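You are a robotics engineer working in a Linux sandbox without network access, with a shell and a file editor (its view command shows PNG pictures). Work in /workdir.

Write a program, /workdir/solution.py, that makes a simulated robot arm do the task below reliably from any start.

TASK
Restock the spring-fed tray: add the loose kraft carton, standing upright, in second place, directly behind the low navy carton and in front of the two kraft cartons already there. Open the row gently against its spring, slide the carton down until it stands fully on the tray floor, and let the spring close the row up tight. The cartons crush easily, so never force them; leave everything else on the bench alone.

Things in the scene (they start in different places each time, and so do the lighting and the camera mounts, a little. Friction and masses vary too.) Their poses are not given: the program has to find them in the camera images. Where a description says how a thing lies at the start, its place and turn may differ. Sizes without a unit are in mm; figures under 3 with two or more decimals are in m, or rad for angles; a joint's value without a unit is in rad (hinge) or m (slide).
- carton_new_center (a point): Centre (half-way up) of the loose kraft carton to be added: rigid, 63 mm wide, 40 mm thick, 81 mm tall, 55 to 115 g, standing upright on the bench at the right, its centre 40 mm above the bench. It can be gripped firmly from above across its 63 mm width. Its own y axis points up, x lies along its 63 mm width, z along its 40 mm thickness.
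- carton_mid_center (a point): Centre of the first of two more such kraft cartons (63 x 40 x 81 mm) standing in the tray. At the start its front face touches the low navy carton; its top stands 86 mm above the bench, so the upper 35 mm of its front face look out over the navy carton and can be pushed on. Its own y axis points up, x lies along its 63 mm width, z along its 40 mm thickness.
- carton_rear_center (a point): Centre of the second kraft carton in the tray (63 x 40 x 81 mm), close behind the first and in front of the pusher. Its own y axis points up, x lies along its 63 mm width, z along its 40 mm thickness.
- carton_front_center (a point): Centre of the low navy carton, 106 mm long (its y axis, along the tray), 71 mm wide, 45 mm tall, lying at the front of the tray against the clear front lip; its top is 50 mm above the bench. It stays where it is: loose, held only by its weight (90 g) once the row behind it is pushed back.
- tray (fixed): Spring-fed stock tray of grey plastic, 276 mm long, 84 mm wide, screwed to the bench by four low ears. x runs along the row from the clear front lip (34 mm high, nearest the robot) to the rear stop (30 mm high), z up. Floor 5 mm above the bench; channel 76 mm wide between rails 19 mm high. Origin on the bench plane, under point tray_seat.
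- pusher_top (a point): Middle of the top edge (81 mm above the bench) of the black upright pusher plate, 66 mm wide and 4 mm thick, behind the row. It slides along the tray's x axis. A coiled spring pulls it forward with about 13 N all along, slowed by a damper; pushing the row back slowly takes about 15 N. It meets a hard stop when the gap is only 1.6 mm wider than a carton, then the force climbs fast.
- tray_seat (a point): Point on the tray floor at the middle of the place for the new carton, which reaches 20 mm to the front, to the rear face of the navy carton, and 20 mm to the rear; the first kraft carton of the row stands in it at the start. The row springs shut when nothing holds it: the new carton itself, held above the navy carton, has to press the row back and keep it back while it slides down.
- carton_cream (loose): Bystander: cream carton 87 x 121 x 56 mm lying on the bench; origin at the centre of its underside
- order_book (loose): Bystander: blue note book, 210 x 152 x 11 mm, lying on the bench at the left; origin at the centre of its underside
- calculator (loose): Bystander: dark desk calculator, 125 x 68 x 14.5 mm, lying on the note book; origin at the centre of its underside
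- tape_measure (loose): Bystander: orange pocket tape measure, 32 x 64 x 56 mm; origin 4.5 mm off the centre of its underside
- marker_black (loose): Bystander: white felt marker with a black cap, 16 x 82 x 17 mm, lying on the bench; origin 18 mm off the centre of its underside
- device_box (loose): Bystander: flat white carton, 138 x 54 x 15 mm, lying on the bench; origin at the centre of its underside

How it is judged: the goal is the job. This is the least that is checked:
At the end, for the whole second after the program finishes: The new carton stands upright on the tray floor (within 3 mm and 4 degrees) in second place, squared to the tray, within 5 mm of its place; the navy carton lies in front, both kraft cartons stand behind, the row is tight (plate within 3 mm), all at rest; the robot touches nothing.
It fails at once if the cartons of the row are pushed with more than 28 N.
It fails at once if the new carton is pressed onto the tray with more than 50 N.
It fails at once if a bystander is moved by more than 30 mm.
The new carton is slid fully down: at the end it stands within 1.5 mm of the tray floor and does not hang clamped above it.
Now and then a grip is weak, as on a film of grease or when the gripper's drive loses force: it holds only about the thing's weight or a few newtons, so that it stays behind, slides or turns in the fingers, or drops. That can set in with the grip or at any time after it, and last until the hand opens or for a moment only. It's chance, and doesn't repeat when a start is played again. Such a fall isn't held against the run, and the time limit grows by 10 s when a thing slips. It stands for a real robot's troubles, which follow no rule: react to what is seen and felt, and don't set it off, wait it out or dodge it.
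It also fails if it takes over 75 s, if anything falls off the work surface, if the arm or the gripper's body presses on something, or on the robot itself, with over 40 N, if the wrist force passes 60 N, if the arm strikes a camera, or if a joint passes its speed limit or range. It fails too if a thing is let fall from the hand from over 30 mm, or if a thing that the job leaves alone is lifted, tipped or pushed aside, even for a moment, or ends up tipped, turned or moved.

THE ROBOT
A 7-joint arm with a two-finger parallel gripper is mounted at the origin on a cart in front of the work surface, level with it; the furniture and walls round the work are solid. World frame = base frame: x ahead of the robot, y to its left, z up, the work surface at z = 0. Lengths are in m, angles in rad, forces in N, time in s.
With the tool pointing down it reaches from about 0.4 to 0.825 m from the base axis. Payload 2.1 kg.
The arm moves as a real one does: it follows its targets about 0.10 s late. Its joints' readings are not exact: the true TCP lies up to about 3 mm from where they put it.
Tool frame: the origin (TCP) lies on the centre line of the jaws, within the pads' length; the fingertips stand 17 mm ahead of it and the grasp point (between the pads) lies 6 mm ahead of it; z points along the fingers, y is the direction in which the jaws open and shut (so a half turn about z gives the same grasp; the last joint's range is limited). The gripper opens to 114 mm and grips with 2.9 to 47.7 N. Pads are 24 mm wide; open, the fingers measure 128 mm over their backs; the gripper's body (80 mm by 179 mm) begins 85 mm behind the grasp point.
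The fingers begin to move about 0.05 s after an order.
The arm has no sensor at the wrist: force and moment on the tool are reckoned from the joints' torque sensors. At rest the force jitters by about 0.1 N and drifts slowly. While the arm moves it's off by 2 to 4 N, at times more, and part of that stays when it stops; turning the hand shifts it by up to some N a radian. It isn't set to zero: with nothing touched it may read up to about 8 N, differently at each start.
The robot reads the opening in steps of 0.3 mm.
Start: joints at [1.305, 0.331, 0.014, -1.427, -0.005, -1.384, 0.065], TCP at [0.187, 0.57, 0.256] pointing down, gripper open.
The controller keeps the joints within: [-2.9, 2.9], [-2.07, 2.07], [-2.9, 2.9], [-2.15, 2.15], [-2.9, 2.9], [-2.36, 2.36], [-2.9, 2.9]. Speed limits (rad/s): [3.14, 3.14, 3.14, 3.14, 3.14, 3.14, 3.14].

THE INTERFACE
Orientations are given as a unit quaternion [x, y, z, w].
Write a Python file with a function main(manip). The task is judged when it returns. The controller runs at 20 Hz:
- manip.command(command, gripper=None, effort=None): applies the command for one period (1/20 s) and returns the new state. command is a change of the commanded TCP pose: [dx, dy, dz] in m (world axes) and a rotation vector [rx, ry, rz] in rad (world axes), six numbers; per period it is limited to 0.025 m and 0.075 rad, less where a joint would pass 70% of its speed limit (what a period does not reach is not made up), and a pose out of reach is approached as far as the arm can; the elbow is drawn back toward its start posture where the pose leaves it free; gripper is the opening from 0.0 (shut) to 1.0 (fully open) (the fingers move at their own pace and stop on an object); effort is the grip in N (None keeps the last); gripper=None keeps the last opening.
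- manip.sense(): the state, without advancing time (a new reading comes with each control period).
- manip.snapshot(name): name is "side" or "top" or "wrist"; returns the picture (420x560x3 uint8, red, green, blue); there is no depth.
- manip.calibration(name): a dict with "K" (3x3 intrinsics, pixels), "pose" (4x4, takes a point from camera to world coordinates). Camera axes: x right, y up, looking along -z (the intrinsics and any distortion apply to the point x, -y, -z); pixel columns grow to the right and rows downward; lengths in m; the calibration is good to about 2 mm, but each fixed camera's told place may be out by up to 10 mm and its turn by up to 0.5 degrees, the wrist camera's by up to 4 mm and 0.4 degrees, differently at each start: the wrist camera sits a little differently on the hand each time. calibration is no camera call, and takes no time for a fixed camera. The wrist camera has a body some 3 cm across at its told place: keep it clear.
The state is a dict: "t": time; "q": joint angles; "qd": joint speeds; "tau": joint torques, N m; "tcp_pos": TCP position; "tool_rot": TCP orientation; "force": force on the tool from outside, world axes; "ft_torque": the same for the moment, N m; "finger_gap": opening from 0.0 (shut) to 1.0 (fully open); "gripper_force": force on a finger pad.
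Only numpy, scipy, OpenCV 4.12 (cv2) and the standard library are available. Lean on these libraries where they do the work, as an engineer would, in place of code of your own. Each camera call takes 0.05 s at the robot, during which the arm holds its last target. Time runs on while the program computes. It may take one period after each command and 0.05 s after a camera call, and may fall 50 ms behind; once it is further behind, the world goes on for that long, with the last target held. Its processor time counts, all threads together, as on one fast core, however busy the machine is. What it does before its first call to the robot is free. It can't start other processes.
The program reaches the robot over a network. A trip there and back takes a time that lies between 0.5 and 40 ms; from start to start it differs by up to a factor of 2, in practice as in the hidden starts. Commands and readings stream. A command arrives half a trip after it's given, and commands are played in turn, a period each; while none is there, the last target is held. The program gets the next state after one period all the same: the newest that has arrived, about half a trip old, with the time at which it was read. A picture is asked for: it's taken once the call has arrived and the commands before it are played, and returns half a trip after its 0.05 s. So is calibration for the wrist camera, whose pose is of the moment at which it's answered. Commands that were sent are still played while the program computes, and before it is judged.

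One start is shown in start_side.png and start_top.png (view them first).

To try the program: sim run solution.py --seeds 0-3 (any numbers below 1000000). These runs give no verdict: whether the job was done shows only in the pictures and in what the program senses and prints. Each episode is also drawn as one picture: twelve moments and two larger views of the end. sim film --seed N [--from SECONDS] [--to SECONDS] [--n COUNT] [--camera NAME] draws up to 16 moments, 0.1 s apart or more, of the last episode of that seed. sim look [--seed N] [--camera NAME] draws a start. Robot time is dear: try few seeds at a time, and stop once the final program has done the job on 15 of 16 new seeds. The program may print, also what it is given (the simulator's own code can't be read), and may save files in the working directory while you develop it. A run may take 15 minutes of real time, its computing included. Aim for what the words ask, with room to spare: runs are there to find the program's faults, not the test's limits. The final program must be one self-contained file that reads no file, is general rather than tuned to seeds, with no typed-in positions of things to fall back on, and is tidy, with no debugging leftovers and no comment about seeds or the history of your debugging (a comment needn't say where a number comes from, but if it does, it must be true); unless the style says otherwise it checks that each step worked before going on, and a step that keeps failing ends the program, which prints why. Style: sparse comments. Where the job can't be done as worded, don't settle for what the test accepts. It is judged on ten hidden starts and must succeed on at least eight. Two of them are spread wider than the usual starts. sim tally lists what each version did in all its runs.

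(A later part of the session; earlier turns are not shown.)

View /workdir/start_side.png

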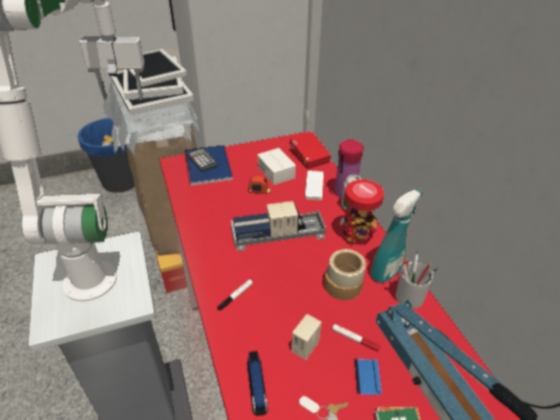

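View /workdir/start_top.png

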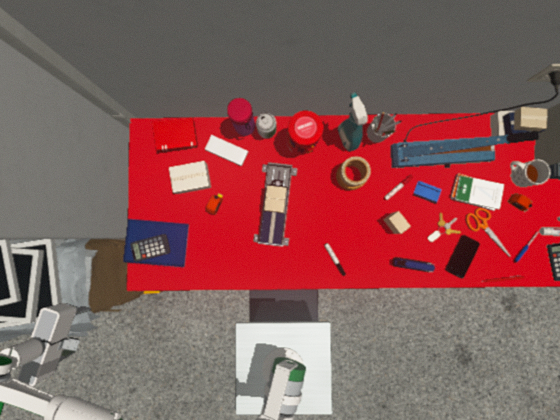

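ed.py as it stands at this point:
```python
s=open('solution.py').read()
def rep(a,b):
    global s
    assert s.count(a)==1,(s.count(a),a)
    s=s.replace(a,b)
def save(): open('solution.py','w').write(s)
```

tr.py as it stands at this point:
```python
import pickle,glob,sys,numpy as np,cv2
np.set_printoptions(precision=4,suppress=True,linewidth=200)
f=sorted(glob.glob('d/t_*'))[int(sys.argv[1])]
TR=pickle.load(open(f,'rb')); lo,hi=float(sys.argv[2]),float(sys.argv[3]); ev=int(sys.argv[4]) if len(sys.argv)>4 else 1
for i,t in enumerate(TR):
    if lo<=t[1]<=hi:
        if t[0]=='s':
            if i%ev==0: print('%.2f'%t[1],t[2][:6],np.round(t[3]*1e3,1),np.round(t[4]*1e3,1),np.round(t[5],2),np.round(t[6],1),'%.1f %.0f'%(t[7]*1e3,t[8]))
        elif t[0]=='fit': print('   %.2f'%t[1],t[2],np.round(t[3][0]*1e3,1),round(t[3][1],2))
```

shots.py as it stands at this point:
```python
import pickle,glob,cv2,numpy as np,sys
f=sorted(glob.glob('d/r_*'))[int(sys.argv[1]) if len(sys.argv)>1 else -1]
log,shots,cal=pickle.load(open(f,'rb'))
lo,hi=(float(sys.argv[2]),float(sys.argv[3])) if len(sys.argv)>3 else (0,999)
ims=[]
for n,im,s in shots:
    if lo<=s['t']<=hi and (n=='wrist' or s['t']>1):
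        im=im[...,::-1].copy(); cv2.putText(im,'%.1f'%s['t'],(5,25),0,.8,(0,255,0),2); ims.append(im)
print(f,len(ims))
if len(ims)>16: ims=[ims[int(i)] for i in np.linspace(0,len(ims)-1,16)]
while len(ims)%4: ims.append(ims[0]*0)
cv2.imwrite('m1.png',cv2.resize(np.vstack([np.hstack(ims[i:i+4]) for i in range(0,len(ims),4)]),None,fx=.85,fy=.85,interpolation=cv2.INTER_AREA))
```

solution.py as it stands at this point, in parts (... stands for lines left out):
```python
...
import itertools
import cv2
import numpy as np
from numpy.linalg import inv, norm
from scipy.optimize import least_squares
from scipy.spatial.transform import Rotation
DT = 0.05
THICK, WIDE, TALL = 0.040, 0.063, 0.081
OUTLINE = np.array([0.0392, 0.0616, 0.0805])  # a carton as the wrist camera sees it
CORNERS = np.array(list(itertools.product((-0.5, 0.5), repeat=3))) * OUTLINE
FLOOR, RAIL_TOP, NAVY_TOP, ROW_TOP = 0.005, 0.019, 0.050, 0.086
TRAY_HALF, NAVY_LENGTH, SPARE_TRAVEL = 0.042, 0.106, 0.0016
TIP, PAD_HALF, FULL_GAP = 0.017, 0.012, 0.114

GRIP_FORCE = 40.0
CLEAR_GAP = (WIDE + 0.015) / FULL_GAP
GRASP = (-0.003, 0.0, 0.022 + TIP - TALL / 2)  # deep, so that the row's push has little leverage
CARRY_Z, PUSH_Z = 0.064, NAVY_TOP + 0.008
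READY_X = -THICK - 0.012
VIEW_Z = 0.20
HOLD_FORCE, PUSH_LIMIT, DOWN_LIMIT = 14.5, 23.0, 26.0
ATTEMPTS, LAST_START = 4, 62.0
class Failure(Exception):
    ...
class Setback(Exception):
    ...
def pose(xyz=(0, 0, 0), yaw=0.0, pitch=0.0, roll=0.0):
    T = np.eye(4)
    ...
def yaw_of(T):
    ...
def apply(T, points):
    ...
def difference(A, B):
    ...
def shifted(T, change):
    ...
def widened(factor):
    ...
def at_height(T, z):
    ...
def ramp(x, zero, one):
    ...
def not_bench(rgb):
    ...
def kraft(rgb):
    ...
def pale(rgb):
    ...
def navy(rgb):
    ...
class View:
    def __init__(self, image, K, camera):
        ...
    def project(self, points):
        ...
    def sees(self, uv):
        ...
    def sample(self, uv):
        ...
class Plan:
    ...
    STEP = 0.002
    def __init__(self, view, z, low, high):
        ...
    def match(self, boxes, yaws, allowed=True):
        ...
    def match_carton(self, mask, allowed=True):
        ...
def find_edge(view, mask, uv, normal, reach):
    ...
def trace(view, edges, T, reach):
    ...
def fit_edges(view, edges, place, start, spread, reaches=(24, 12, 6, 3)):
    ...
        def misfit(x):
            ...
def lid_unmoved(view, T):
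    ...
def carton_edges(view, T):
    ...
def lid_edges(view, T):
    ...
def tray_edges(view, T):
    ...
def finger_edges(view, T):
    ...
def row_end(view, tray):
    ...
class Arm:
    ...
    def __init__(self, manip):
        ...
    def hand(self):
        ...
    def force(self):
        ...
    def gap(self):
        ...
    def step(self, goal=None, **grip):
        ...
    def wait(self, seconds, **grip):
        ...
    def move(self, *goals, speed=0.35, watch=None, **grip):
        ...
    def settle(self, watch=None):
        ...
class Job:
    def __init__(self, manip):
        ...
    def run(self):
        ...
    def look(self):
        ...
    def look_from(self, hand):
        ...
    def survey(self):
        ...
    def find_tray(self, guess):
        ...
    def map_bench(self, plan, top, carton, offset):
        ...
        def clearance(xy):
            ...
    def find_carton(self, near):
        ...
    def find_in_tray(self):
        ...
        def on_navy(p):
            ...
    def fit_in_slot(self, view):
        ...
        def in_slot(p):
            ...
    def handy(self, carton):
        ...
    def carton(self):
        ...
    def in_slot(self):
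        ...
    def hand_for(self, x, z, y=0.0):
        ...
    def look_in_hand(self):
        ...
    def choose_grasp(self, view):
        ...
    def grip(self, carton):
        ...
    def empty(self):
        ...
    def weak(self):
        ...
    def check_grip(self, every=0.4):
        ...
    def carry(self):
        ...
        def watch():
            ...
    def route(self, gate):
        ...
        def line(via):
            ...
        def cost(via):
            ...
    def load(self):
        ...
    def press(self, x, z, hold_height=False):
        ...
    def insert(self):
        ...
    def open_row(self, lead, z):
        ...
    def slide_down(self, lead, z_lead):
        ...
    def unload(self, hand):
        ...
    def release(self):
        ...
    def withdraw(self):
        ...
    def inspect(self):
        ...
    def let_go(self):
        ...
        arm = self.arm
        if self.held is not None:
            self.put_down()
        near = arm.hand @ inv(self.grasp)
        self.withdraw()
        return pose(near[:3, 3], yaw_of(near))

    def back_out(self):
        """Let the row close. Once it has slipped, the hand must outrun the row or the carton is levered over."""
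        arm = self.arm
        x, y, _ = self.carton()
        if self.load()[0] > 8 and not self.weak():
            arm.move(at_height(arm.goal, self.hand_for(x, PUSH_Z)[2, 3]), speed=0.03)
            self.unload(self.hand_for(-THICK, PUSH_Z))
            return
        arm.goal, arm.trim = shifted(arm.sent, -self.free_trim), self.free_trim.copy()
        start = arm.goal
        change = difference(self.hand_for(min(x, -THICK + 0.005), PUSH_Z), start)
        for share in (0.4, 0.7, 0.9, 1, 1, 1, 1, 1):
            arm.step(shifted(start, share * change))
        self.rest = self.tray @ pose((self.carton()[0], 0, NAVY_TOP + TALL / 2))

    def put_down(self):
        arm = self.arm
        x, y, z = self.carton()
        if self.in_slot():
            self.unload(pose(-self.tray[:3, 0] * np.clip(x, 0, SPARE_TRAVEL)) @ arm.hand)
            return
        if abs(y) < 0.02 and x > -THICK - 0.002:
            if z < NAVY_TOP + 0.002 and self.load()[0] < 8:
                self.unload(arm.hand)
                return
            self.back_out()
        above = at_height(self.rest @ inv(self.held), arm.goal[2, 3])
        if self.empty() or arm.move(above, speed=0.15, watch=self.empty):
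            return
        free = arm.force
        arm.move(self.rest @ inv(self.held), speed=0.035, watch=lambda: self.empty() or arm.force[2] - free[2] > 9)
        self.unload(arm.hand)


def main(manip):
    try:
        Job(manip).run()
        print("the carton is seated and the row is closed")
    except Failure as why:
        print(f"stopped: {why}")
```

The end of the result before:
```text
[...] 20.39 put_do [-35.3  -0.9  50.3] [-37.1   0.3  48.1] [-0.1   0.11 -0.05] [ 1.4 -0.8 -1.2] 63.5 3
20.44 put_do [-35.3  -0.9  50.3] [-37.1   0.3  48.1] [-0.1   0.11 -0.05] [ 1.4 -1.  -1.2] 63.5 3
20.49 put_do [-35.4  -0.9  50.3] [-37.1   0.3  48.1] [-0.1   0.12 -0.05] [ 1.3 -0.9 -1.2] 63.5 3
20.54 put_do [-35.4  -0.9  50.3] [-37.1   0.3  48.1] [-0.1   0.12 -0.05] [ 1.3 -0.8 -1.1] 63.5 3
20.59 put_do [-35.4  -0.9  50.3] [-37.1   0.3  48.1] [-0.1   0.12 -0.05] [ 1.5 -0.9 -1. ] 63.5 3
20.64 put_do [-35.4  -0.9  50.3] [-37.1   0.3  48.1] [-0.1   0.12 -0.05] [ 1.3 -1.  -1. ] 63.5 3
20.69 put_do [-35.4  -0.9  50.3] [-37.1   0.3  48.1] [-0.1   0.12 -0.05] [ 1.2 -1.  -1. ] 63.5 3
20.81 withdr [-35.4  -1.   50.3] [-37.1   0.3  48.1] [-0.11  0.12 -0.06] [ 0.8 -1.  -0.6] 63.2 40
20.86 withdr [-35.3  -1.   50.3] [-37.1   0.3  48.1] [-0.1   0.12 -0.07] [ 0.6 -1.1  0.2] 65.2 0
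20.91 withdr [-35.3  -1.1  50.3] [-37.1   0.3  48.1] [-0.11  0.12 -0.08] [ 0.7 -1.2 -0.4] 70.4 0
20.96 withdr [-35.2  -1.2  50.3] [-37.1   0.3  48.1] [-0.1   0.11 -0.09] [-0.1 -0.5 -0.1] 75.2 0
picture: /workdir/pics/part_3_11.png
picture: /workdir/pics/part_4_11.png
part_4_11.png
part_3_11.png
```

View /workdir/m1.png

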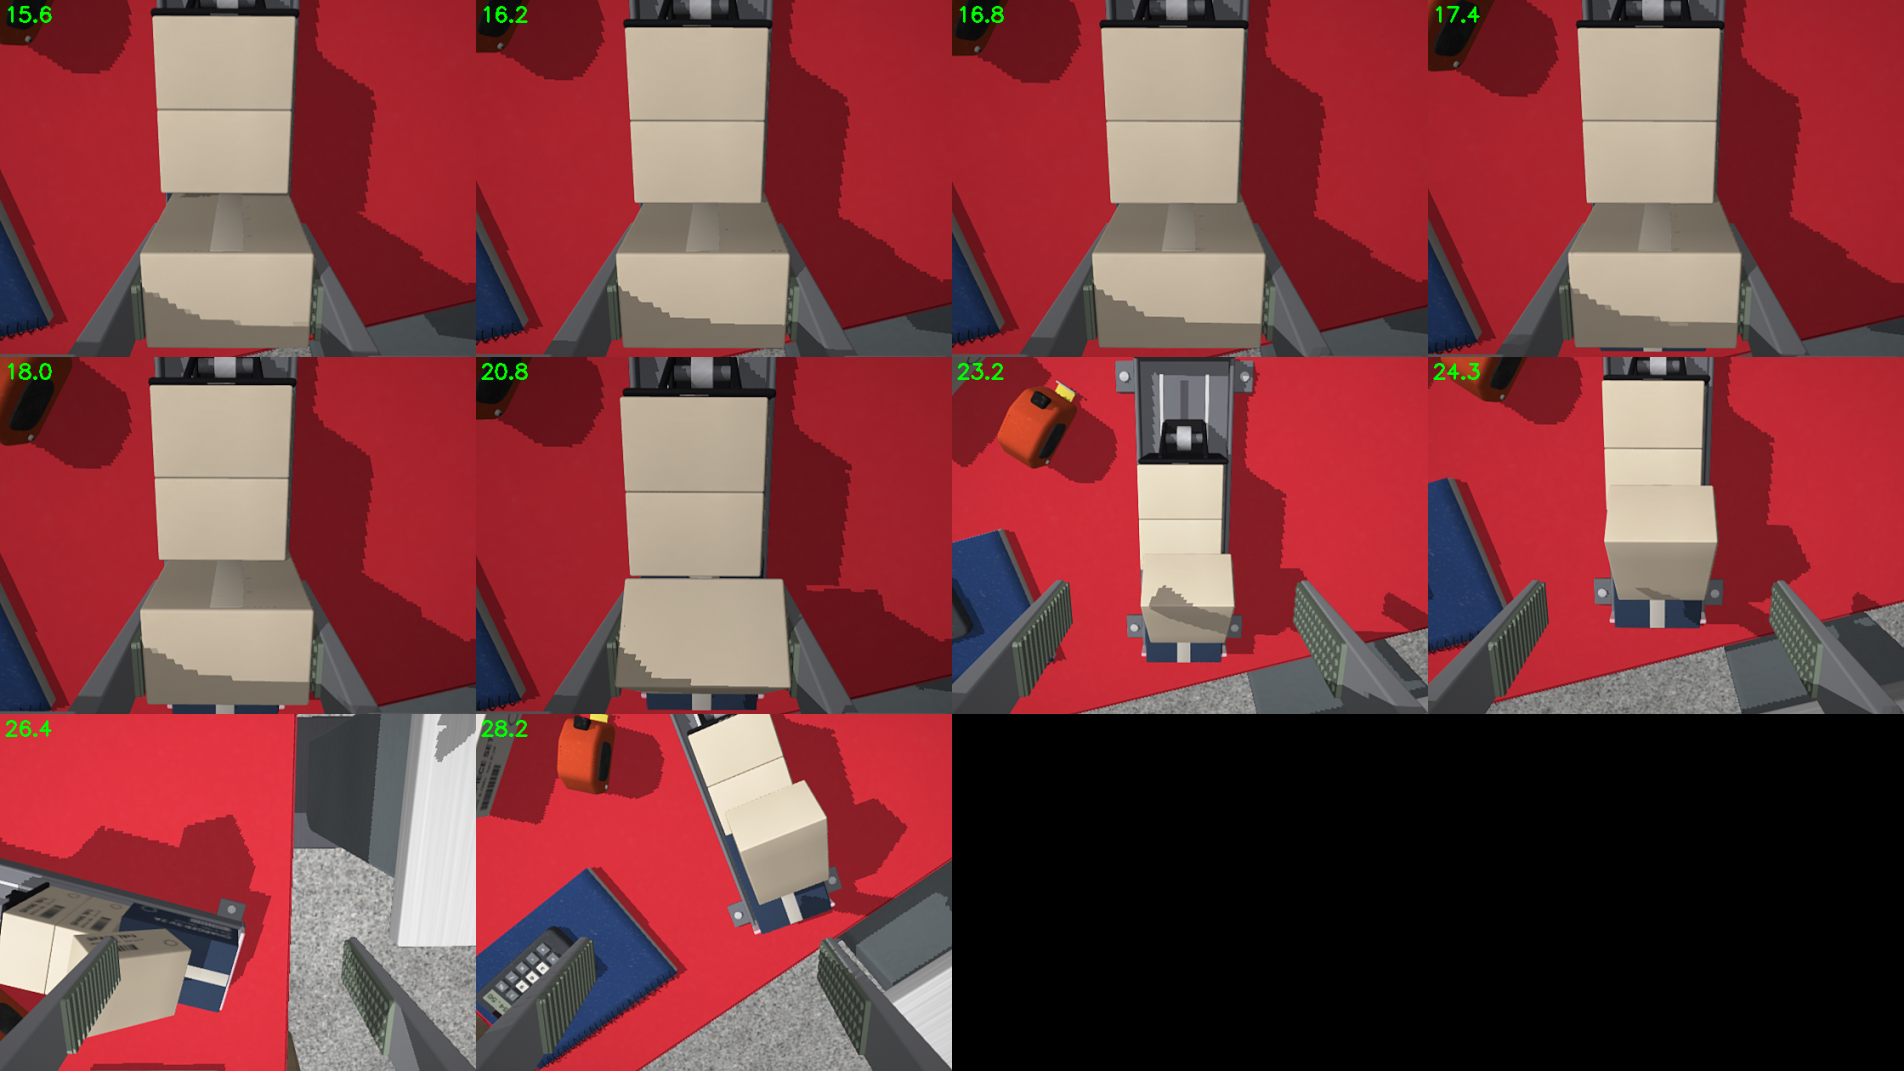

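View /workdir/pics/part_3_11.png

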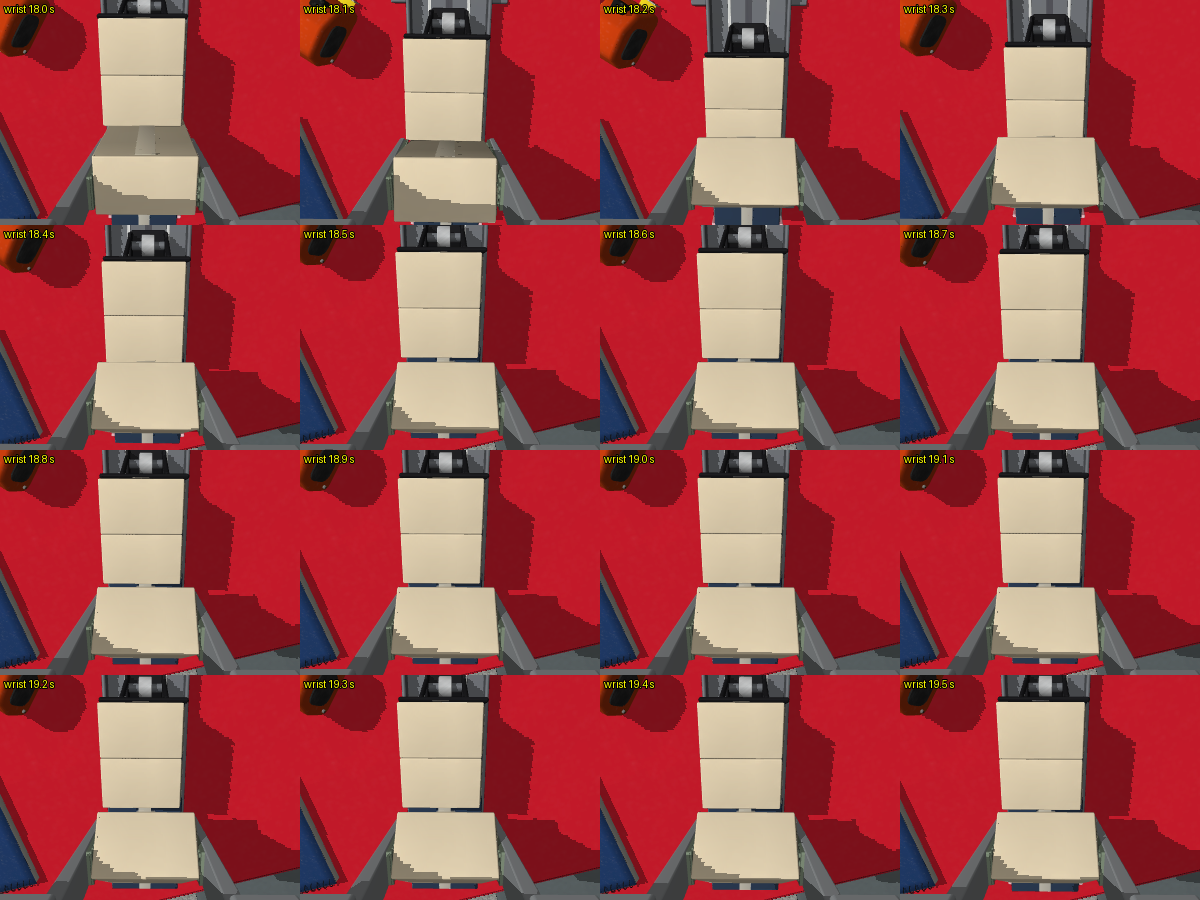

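```bash
cd /workdir; cat > v9.py <<'E'
import pickle,glob,sys,time
from solution import *
np.set_printoptions(precision=2,suppress=True,linewidth=200)
def hand(s):
    T=pose(s['tcp_pos']); T[:3,:3]=Rotation.from_quat(s['tool_rot']).as_matrix()*(1,-1,-1); return T
def search(view):
    mask=cv2.resize(kraft(view.rgb),None,fx=.25,fy=.25,interpolation=cv2.INTER_AREA)
    def place(p): return pose((p[0],0,p[1]),0,p[2])
    fits=[fit_edges(view,carton_edges,place,(x,z,pitch),(.01,.01,.3)) for pitch in np.radians([-15,0,15,30,45,60]) for x,z in((0,0),(-.015,0),(-.005,-.02))]
    fits.sort(key=lambda f:-f[1])
    return fits,place
A=[]
for key,t in(('43592',20.8),('21798',19.9),('43592',18.0),('00253',9.6),('05191',13.65),('08321',12.5)):
    f=glob.glob(f'd/r_*{key}.pkl')[0]; log,shots,cal=pickle.load(open(f,'rb'))
    c,s0=cal['wrist']; K=c['K']; eye=inv(hand(s0))@c['pose']
    W=[s for s in shots if s[0]=='wrist']
    off,q=fit_edges(View(W[0][1],K,eye),finger_edges,pose,np.zeros(3),np.full(3,.004),(14,8,4,3)); eye=pose(-off)@eye
    w=min(W,key=lambda w:abs(w[2]['t']-t)); v=View(w[1],K,eye)
    t0=time.time(); fits,place=search(v); print(key,round(time.time()-t0,2),[(np.round(p*(1e3,1e3,57.3)).tolist(),round(q,2)) for p,q in fits[:6]])
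    im=w[1][...,::-1].copy(); uv=v.project(apply(place(fits[0][0]),CORNERS))
    for i in range(8):
        for b in(1,2,4): cv2.line(im,tuple(np.int32(uv[i])),tuple(np.int32(uv[i^b])),(0,255,0),1)
    A.append(im)
cv2.imwrite('m1.png',np.vstack([np.hstack(A[:3]),np.hstack(A[3:])]))
E
python3 v9.py
```

View /workdir/m1.png

```text
43592 0.39 [([-12.0, 5.0, 39.0], np.float64(0.83)), ([-12.0, 5.0, 39.0], np.float64(0.81)), ([-15.0, 35.0, -50.0], np.float64(0.66)), ([-6.0, 6.0, 30.0], np.float64(0.61)), ([-6.0, 6.0, 30.0], np.float64(0.61)), ([-4.0, -0.0, 20.0], np.float64(0.59))]
21798 0.43 [([-9.0, 2.0, 14.0], np.float64(0.78)), ([-23.0, 22.0, 93.0], np.float64(0.66)), ([-7.0, 1.0, 10.0], np.float64(0.63)), ([-24.0, 22.0, 92.0], np.float64(0.62)), ([-23.0, 22.0, 93.0], np.float64(0.62)), ([-23.0, 22.0, 93.0], np.float64(0.61))]
43592 0.41 [([-0.0, -0.0, 8.0], np.float64(0.67)), ([3.0, 0.0, 2.0], np.float64(0.59)), ([3.0, 0.0, 2.0], np.float64(0.59)), ([3.0, 0.0, 2.0], np.float64(0.59)), ([3.0, 0.0, 2.0], np.float64(0.58)), ([3.0, 0.0, 2.0], np.float64(0.58))]
00253 0.44 [([1.0, -14.0, -0.0], np.float64(1.0)), ([1.0, -14.0, -0.0], np.float64(1.0)), ([1.0, -14.0, -0.0], np.float64(1.0)), ([1.0, -14.0, -0.0], np.float64(1.0)), ([1.0, -14.0, -0.0], np.float64(1.0)), ([1.0, -14.0, -0.0], np.float64(1.0))]
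05191 0.42 [([-20.0, 39.0, 92.0], np.float64(0.29)), ([-20.0, 39.0, 92.0], np.float64(0.29)), ([-20.0, 38.0, 90.0], np.float64(0.28)), ([-1.0, 17.0, -0.0], np.float64(0.27)), ([-1.0, 17.0, -0.0], np.float64(0.27)), ([-1.0, 17.0, -0.0], np.float64(0.27))]
08321 0.43 [([3.0, -12.0, 0.0], np.float64(1.0)), ([3.0, -12.0, 0.0], np.float64(1.0)), ([3.0, -12.0, 0.0], np.float64(1.0)), ([3.0, -12.0, 0.0], np.float64(1.0)), ([3.0, -12.0, 0.0], np.float64(1.0)), ([3.0, -12.0, 0.0], np.float64(1.0))]
```

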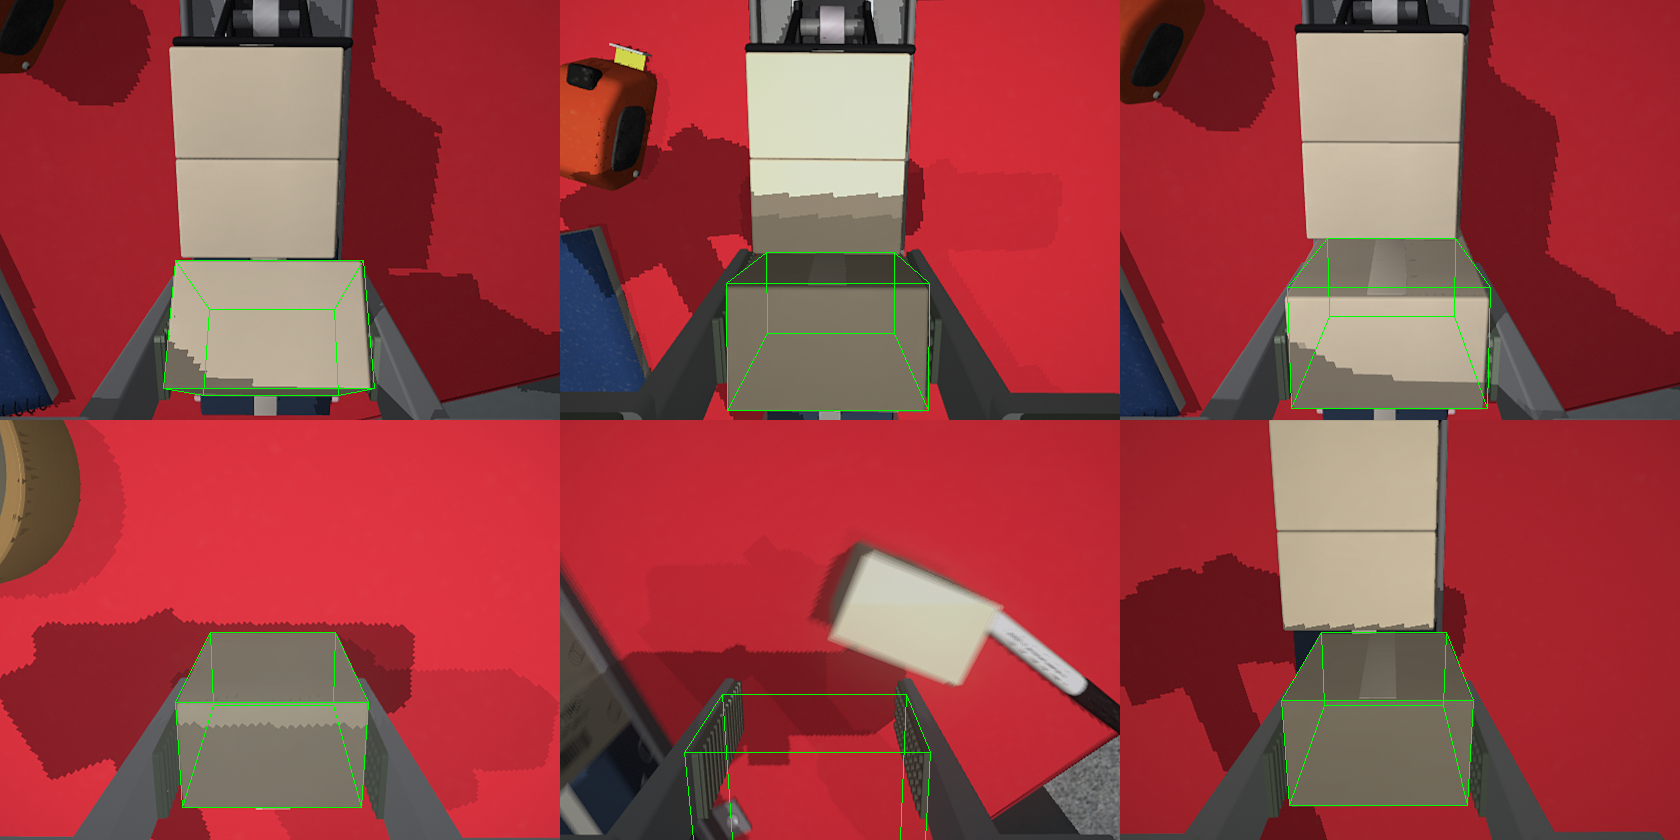

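```bash
cd /workdir; python3 - <<'E'
from ed import *
a=s.index("        above = at_height(self.rest"); b=s.index("def main")
rep(s[a:b],'''        above = at_height(self.rest @ inv(self.held), arm.goal[2, 3])
        if not self.empty():
            arm.move(above, speed=0.15, watch=self.empty)
        for _ in range(3):
            if self.empty() or self.stand_on(self.rest[2, 3] - TALL / 2):
                return

    def find_in_hand(self):
        """The pose in the hand of a carton that may have slid and turned between the pads."""
        view, y = self.look_in_hand(), self.held[1, 3]

        def place(p):
            return pose((p[0], y, p[1]), pitch=p[2])

        fits = [fit_edges(view, carton_edges, place, (x, z, pitch), (0.01, 0.01, 0.3))
                for pitch in np.radians(np.arange(-15, 61, 15)) for x, z in ((0, 0), (-0.015, 0), (-0.005, -0.025))]
        fits = [(agreed, *p) for p, agreed in fits if agreed > 0.6 and p[1] < 0.015 and abs(p[2]) < 1.3]
        return place(max(fits)[1:]) if fits else self.held

    def stand_on(self, ground):
        """Lower the carton to the ground; if it leans, roll it up over its lowest edge. True if it stood upright."""
        arm = self.arm
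        self.held = self.find_in_hand()
        lean = np.arcsin(-self.held[2, 0])
        edge = apply(self.held, (np.copysign(THICK / 2, lean), 0, -TALL / 2))
        lowest = ground + TIP + 0.005
        free = arm.force
        arm.move(at_height(arm.goal, max(ground - edge[2], lowest)), speed=0.035,
                 watch=lambda: self.empty() or arm.force[2] - free[2] > 9)
        if abs(lean) < 0.2:
            self.unload(arm.hand)
            return True
        arm.wait(0.15, effort=LOOSE_FORCE)
        pad = np.array([0, 0, 0.01])
        rolled = arm.goal @ pose(edge + apply(pose(pitch=-lean), pad - edge) - pad - (0, 0, 0.007))
        arm.move(at_height(rolled, max(rolled[2, 3], lowest)), speed=0.04)
        arm.wait(0.2)
        return False


''')
rep("GRIP_FORCE = 40.0","GRIP_FORCE, LOOSE_FORCE = 40.0, 3.0")
rep("min(x, -THICK + 0.005), PUSH_Z)","min(x, -THICK + 0.003), PUSH_Z)")
save()
E
cat >> fault2.py <<'E'
_f=Job.find_in_hand
def _fi(s):
    T=_f(s); print('  in hand %.1f'%s.arm.state['t'],np.round(T[:3,3]*1e3),round(np.degrees(np.arcsin(-T[2,0])))); return T
Job.find_in_hand=_fi
E
F='grep -v -e _edges -e drawn -e row_end -e ^1.run'
bash runf2.sh 13 "[('open_row','x>-.02','weak'),('open_row','x>-.02','blip',1),('open_row','x>-.003','weak'),('open_row','x>-.01','none')]" | $F
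```

```text
seed 13: ran (34.69 s, 1.33 s of it while the program computed)
  peaks (forces smoothed over 0.04 s; joint_speed as a share of its limit): {'wrist_N': 14.45, 'joint_speed': 0.29}
  printed:
    found [-0.0127 -0.24    0.0405] -41.3
    FAULT ('open_row', 'x>-.02', 'weak') at 17.00
    17.1 s: the carton no longer holds the row back
      in hand 17.9 [-14.   0.   3.] 48
      in hand 21.1 [-14.   0.   3.] 49
      in hand 24.0 [-14.   0.   3.] 49
    stopped: no upright carton to be seen on the bench
    /workdir/d/r_179921858848.pkl
    [(3.5, 'find_carton'), (5.1, 'grip'), (9.1, 'carry'), (14.0, 'open_row'), (17.1, 'let_go'), (17.1, 'put_down'), (26.8, 'withdraw'), (28.3, 'find_carton')]
```

```bash
cd /workdir; python3 tr.py -1 17 27 4 | grep -v _edges; python3 shots.py -1 16.5 30; sim film --seed 13 --from 17.0 --to 26 --n 16 --camera side >/dev/null;  python3 -c "
import cv2,numpy as np,glob,os
a=cv2.imread(max(glob.glob('pics/part*'),key=os.path.getmtime))
t=[a[r*225+85:r*225+145,c*300+110:c*300+190] for r in range(4) for c in range(4)]
t=[cv2.resize(i,None,fx=5,fy=5,interpolation=cv2.INTER_CUBIC) for i in t]
cv2.imwrite('m2.png',np.vstack([np.hstack(t[i:i+4]) for i in range(0,16,4)]))"
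```

View /workdir/m1.png

View /workdir/m2.png

```text
17.00 open_r [-19.3  -0.6  57.8] [-5.5  1.7 61.4] [ 0.   -0.   -0.01] [-13.7  -1.    1.4] 63.2 40
17.10 put_do [-5.9 -0.5 62.3] [-18.7   1.7  59. ] [ 0.08 -1.58  0.03] [-2.1  0.1  1.1] 63.5 3
17.30 put_do [-28.5  -0.3  59.3] [-39.9   1.7  55.3] [ 0.02 -0.5  -0.08] [1.3 0.5 2.1] 63.5 3
17.50 put_do [-35.9   0.6  58.2] [-39.9   1.7  55.3] [-0.02 -0.02  0.06] [ 0.8 -0.3  3.1] 63.5 3
17.70 put_do [-36.1   0.3  58.2] [-39.5   1.7  55.3] [ 0.01 -0.07  0.01] [ 0.4 -1.1  2.3] 63.5 3
17.90 put_do [-36.9  -0.1  58.2] [-39.    1.7  55.3] [-0.    0.04  0.  ] [-0.5 -0.8  2.6] 63.5 3
18.31 put_do [-83.2  -0.3  77.6] [-54.4   1.6  61. ] [-0.07 48.45  0.13] [-0.7 -1.2  2.8] 63.5 3
18.51 put_do [-83.1  -0.3  77.2] [-54.4   1.6  59.7] [-0.08 48.49  0.12] [-0.3 -1.7  2.7] 63.5 3
18.71 put_do [-81.2   0.   74.4] [-54.4   1.6  54. ] [-0.06 48.34  0.14] [ 0.  -1.6  2.3] 63.5 3
18.91 put_do [-81.    0.1  68.3] [-54.4   1.6  49.2] [-0.06 48.34  0.14] [ 0.9 -0.   3. ] 63.5 3
19.11 put_do [-82.   -0.1  65.4] [-54.4   1.6  48.6] [-0.07 48.43  0.13] [ 0.9 -2.1  2.2] 63.5 3
19.31 put_do [-82.2  -0.1  65.2] [-54.4   1.6  48.6] [-0.07 48.44  0.13] [ 1.3 -1.8  2.3] 63.5 3
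19.51 put_do [-82.7  -0.2  64.9] [-55.8   1.6  48.6] [-0.08 48.47  0.13] [ 1.9 -0.8  2.5] 63.5 3
19.71 put_do [-87.1  -0.4  63.7] [-62.4   1.6  48.6] [-0.12 48.61  0.13] [2.  0.1 1.8] 63.5 3
19.91 put_do [-94.9  -0.4  64.4] [-70.4   1.6  48.6] [-0.1  48.56  0.12] [ 1.  -1.9  2.7] 63.5 3
20.11 put_do [-102.7   -0.3   65. ] [-78.4   1.6  48.7] [-0.08 48.48  0.13] [ 2.6 -1.5  1.8] 63.5 3
20.31 put_do [-110.6   -0.2   65.1] [-86.4   1.5  48.7] [-0.08 48.46  0.13] [2.1 0.2 1.3] 63.5 3
20.51 put_do [-118.6   -0.2   65.1] [-94.3   1.5  48.7] [-0.07 48.46  0.13] [ 2.8 -1.3  2.4] 63.5 3
20.71 put_do [-126.1   -0.2   65.2] [-100.3    1.5   48.7] [-0.06 48.46  0.12] [ 1.5 -2.6  1.5] 63.5 3
20.91 put_do [-129.2   -0.2   65.2] [-101.4    1.5   48.7] [-0.06 48.46  0.13] [ 1.7 -2.   1.4] 63.5 3
21.11 put_do [-129.4   -0.3   65.2] [-101.4    1.5   48.7] [-0.08 48.45  0.12] [ 1.8 -1.9  1.4] 63.5 3
21.57 put_do [-129.6   -0.3   65.4] [-101.3    1.5   48.7] [-0.07 48.73  0.12] [ 1.8 -1.5  1.8] 63.5 3
21.77 put_do [-129.7   -0.3   65.4] [-101.3    1.5   48.6] [-0.07 48.73  0.12] [ 1.8 -1.6  2. ] 63.5 3
21.97 put_do [-129.7   -0.3   65.4] [-101.3    1.5   48.5] [-0.07 48.72  0.13] [ 1.9 -1.6  2.2] 63.5 3
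22.17 put_do [-129.7   -0.3   65.4] [-101.3    1.5   48.5] [-0.07 48.71  0.13] [ 2.5 -1.3  2.5] 63.5 3
22.37 put_do [-129.8   -0.3   65.4] [-102.8    1.5   48.5] [-0.07 48.7   0.13] [ 2.5 -1.2  2.8] 63.5 3
22.57 put_do [-133.7   -0.3   64.4] [-109.3    1.5   48.6] [-0.11 48.84  0.14] [ 0.4 -0.6  1.9] 63.5 3
22.77 put_do [-141.7   -0.1   64.7] [-117.3    1.5   48.6] [-0.05 48.81  0.12] [ 3.2 -0.5  1.9] 63.5 3
22.97 put_do [-149.7   -0.2   65.1] [-125.3    1.5   48.6] [-0.06 48.76  0.13] [ 1.  -0.8  1.1] 63.5 3
23.17 put_do [-157.7   -0.3   65.2] [-133.3    1.4   48.6] [-0.07 48.74  0.13] [-0.1 -1.8  2.2] 63.5 3
23.37 put_do [-165.7   -0.4   65.3] [-141.3    1.4   48.7] [-0.07 48.74  0.13] [ 1.1 -0.7  2.2] 63.5 3
23.57 put_do [-173.2   -0.4   65.3] [-147.4    1.4   48.7] [-0.09 48.74  0.13] [ 1.6 -1.6  2.4] 63.5 3
23.77 put_do [-176.5   -0.6   65.3] [-148.6    1.4   48.7] [-0.11 48.74  0.14] [ 0.7 -1.5  1.1] 63.5 3
23.97 put_do [-176.7   -0.5   65.3] [-148.6    1.4   48.7] [-0.1  48.74  0.13] [ 0.1 -1.8  1.2] 63.5 3
24.43 put_do [-176.7   -0.4   65.3] [-148.5    1.4   48.7] [-0.08 48.73  0.13] [ 0.  -2.1  0.7] 63.5 3
24.63 put_do [-176.7   -0.4   65.3] [-148.5    1.4   48.6] [-0.08 48.73  0.13] [ 0.2 -2.   0.6] 63.5 3
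24.83 put_do [-176.7   -0.4   65.3] [-148.5    1.4   48.5] [-0.07 48.72  0.12] [-0.3 -2.   0.5] 63.5 3
25.03 put_do [-176.7   -0.5   65.2] [-148.5    1.4   48.5] [-0.06 48.72  0.11] [-0.6 -1.8  0.1] 63.5 3
25.23 put_do [-177.    -0.4   65.1] [-150.     1.4   48.5] [-0.09 48.73  0.13] [-0.  -2.8  0.9] 63.5 3
25.43 put_do [-181.3   -0.6   64.9] [-156.5    1.4   48.6] [-0.08 48.76  0.1 ] [ 1.9 -1.5  1.2] 63.5 3
25.63 put_do [-189.    -0.6   65.1] [-164.5    1.4   48.6] [-0.07 48.75  0.1 ] [ 2.7 -1.   2.8] 63.5 3
25.83 put_do [-197.    -0.5   65.2] [-172.5    1.3   48.6] [-0.04 48.74  0.06] [ 1.  -1.4  3.2] 63.5 3
26.03 put_do [-204.6   -0.2   66.1] [-180.5    1.3   48.6] [ 0.05 48.6   0.11] [ 0.9 -0.   0.9] 63.5 3
26.23 put_do [-212.6   -0.    66.3] [-188.5    1.3   48.7] [ 0.11 48.58  0.14] [ 1.5 -0.4  1.3] 63.5 3
26.43 put_do [-220.1    0.1   66.1] [-194.6    1.3   48.7] [ 0.12 48.61  0.16] [-0.   0.1  2.1] 63.5 3
26.63 put_do [-223.6    0.4   66. ] [-195.7    1.3   48.7] [ 0.07 48.63  0.25] [ 0.5 -1.6  2.5] 63.5 3
26.83 put_do [-224.    -0.2   65.5] [-195.7    1.3   48.7] [-0.02 48.7   0.18] [-0.5 -0.6  2.2] 63.5 3
d/r_179921858848.pkl 6
```

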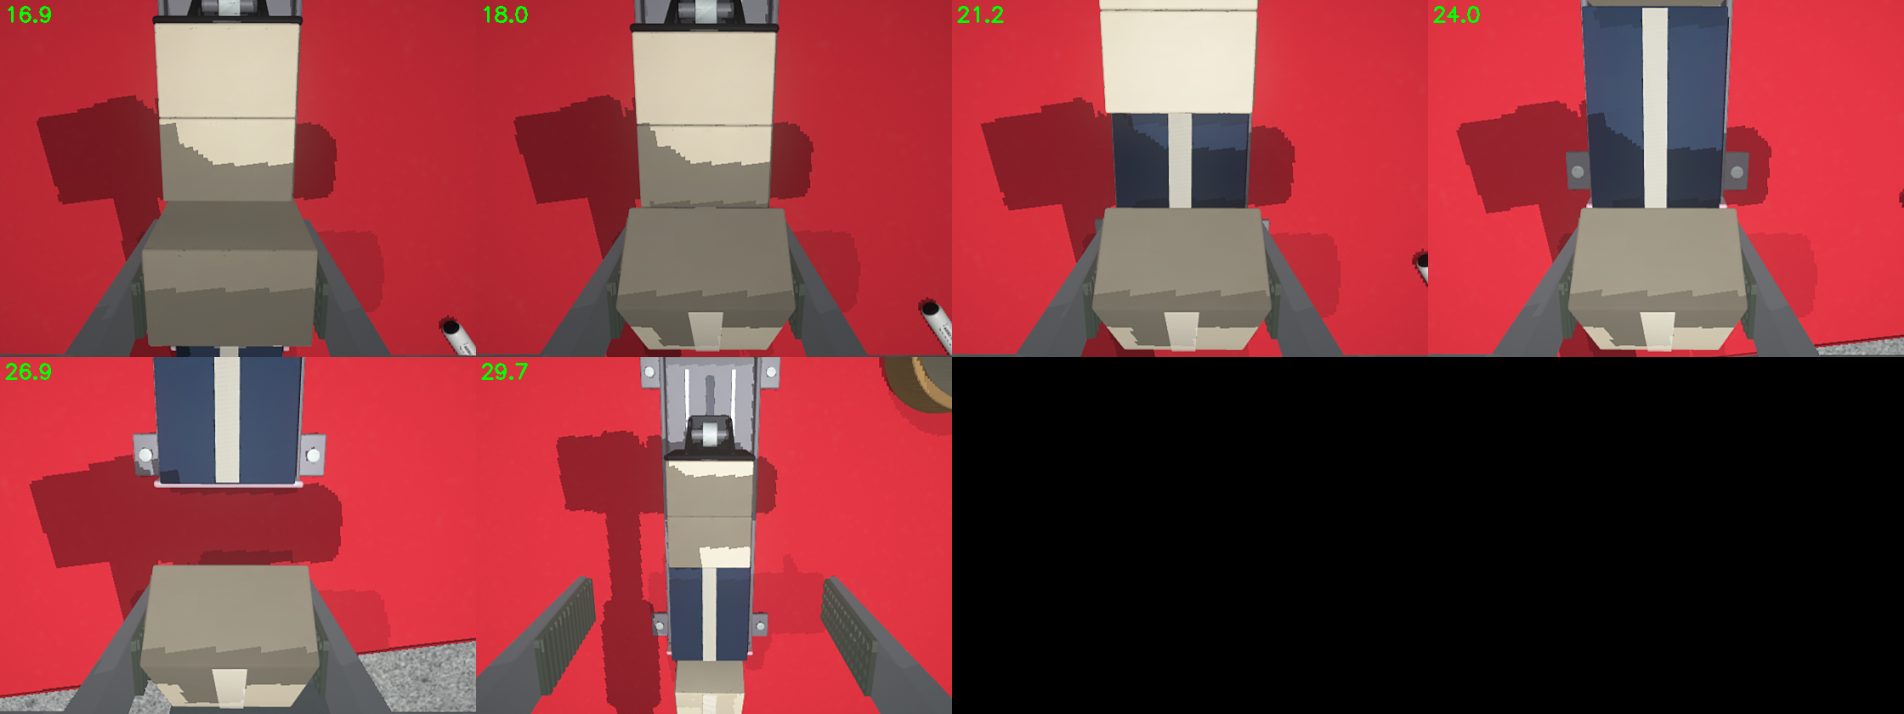

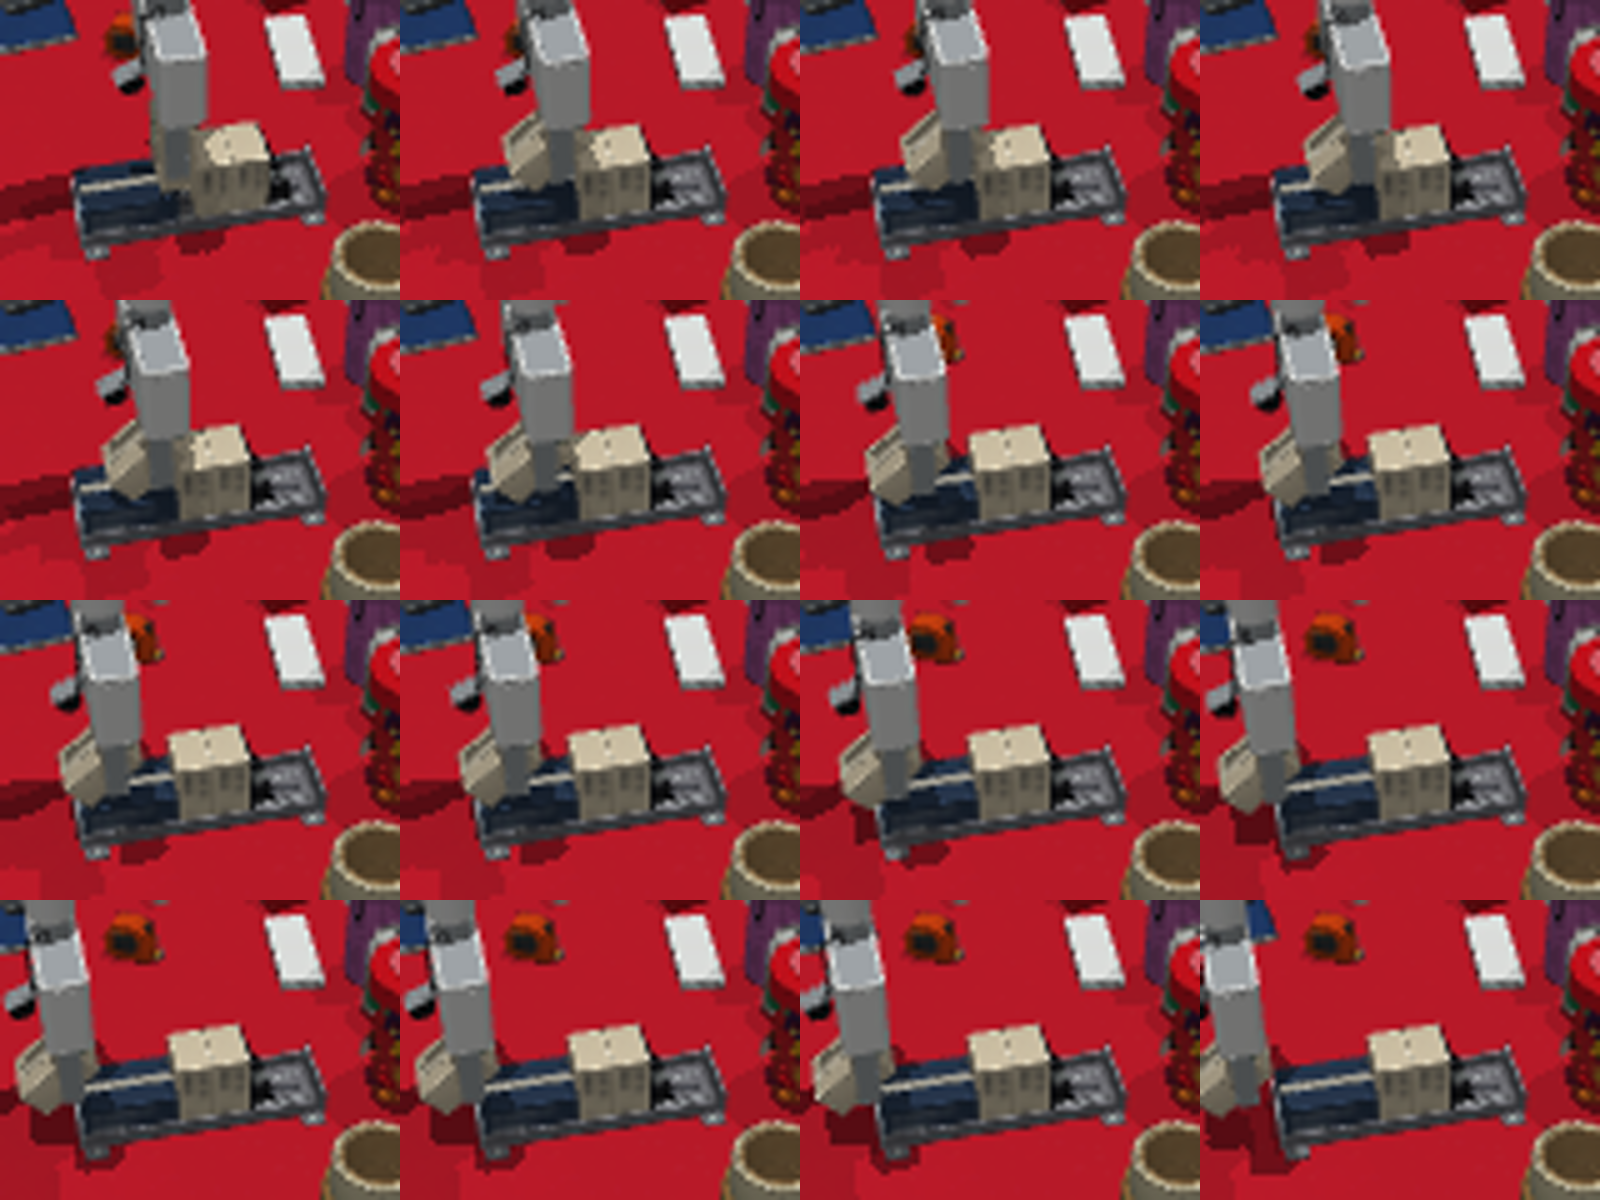

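```bash
cd /workdir; python3 - <<'E'
from ed import *
a=s.index("    def back_out"); b=s.index("def main")
rep(s[a:b],'''    def put_down(self):
        arm = self.arm
        x, y, _ = self.carton()
        if self.in_slot():
            self.unload(pose(-self.tray[:3, 0] * np.clip(x, 0, SPARE_TRAVEL)) @ arm.hand)
            return
        if abs(y) < 0.02 and x > -THICK + 0.003:
            if self.load()[0] < 8 or self.weak():
                self.yield_to_row()
                return
            arm.move(at_height(arm.goal, self.hand_for(x, PUSH_Z)[2, 3]), speed=0.03)
            self.unload(self.hand_for(-THICK, PUSH_Z))
        down = self.rest @ inv(self.held)
        if self.empty() or arm.move(at_height(down, arm.goal[2, 3]), speed=0.15, watch=self.empty):
            return
        free = arm.force
        arm.move(down, speed=0.035, watch=lambda: self.empty() or arm.force[2] - free[2] > 9)
        self.unload(arm.hand)

    def yield_to_row(self):
        """The closing row would lever a loosely held carton over. Freed, it is shoved upright; then steady it."""
        arm = self.arm
        start, arm.trim = shifted(arm.sent, -self.free_trim), self.free_trim.copy()
        change = difference(self.hand_for(-THICK - 0.004, PUSH_Z), start)
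        for share in (0.3, 0.6, 0.85, 1, 1):
            arm.step(shifted(start, share * change), gripper=(WIDE + 0.009) / FULL_GAP)
        arm.wait(0.6, gripper=0.0, effort=LIGHT_FORCE)


''')
rep("GRIP_FORCE, LOOSE_FORCE = 40.0, 3.0","GRIP_FORCE, LIGHT_FORCE = 40.0, 5.0")
save()
E
sed -i '/^_f=Job.find_in_hand/,$d' fault2.py
F='grep -v -e _edges -e drawn -e row_end -e ^1.run'
bash runf2.sh 11 "[('open_row','x>-.02','weak'),('open_row','x>-.02','blip',1),('open_row','x>-.003','weak'),('open_row','x>-.01','none')]" | $F
```

```text
seed 11: ran (68.16 s, 0.53 s of it while the program computed)
  peaks (forces smoothed over 0.04 s; joint_speed as a share of its limit): {'wrist_N': 16.4, 'joint_speed': 0.56}
  printed:
    found [ 0.1492 -0.3381  0.0405] 24.8
    8.5 s: the fingers did not close firmly on the carton
    found [ 0.1483 -0.3383  0.0405] 24.8
    FAULT ('open_row', 'x>-.02', 'weak') at 25.98
    26.0 s: the carton no longer holds the row back
    found [-0.0502 -0.0004  0.0905] 1.9
    FAULT ('open_row', 'x>-.02', 'blip', 1) at 37.88
    37.9 s: the carton no longer holds the row back
    found [-0.0433 -0.0013  0.0905] -1.5
    FAULT ('open_row', 'x>-.003', 'weak') at 50.80
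    50.9 s: the carton no longer holds the row back
    found [-0.0459 -0.0009  0.0905] 2.4
    FAULT ('open_row', 'x>-.01', 'none') at 63.38
    63.4 s: the carton no longer holds the row back
    found [-0.0411 -0.0018  0.0905] -0.0
    stopped: test over
    /workdir/d/r_179921881163.pkl
    [(3.0, 'find_carton'), (4.9, 'grip'), (8.5, 'let_go'), (8.5, 'put_down'), (10.5, 'withdraw'), (12.2, 'find_carton'), (13.2, 'grip'), (16.6, 'carry'), (23.0, 'open_row'), (26.0, 'let_go'), (26.0, 'put_down'), (26.9, 'withdraw'), (28.3, 'find_carton'), (29.4, 'grip'), (33.1, 'carry'), (34.8, 'open_row'), (37.9, 'let_go'), (37.9, 'put_down'), (38.8, 'withdraw'), (40.2, 'find_carton'), (41.3, 'grip'), (44.9, 'carry'), (46.7, 'open_row'), (50.9, 'let_go'), (50.9, 'put_down'), (51.8, 'withdraw'), (53.2, 'find_carton'), (54.3, 'grip'), (58.0, 'carry'), (59.8, 'open_row'), (63.4, 'let_go'), (63.4, 'put_down'), (64.3, 'withdraw'), (65.7, 'find_carton')]
```

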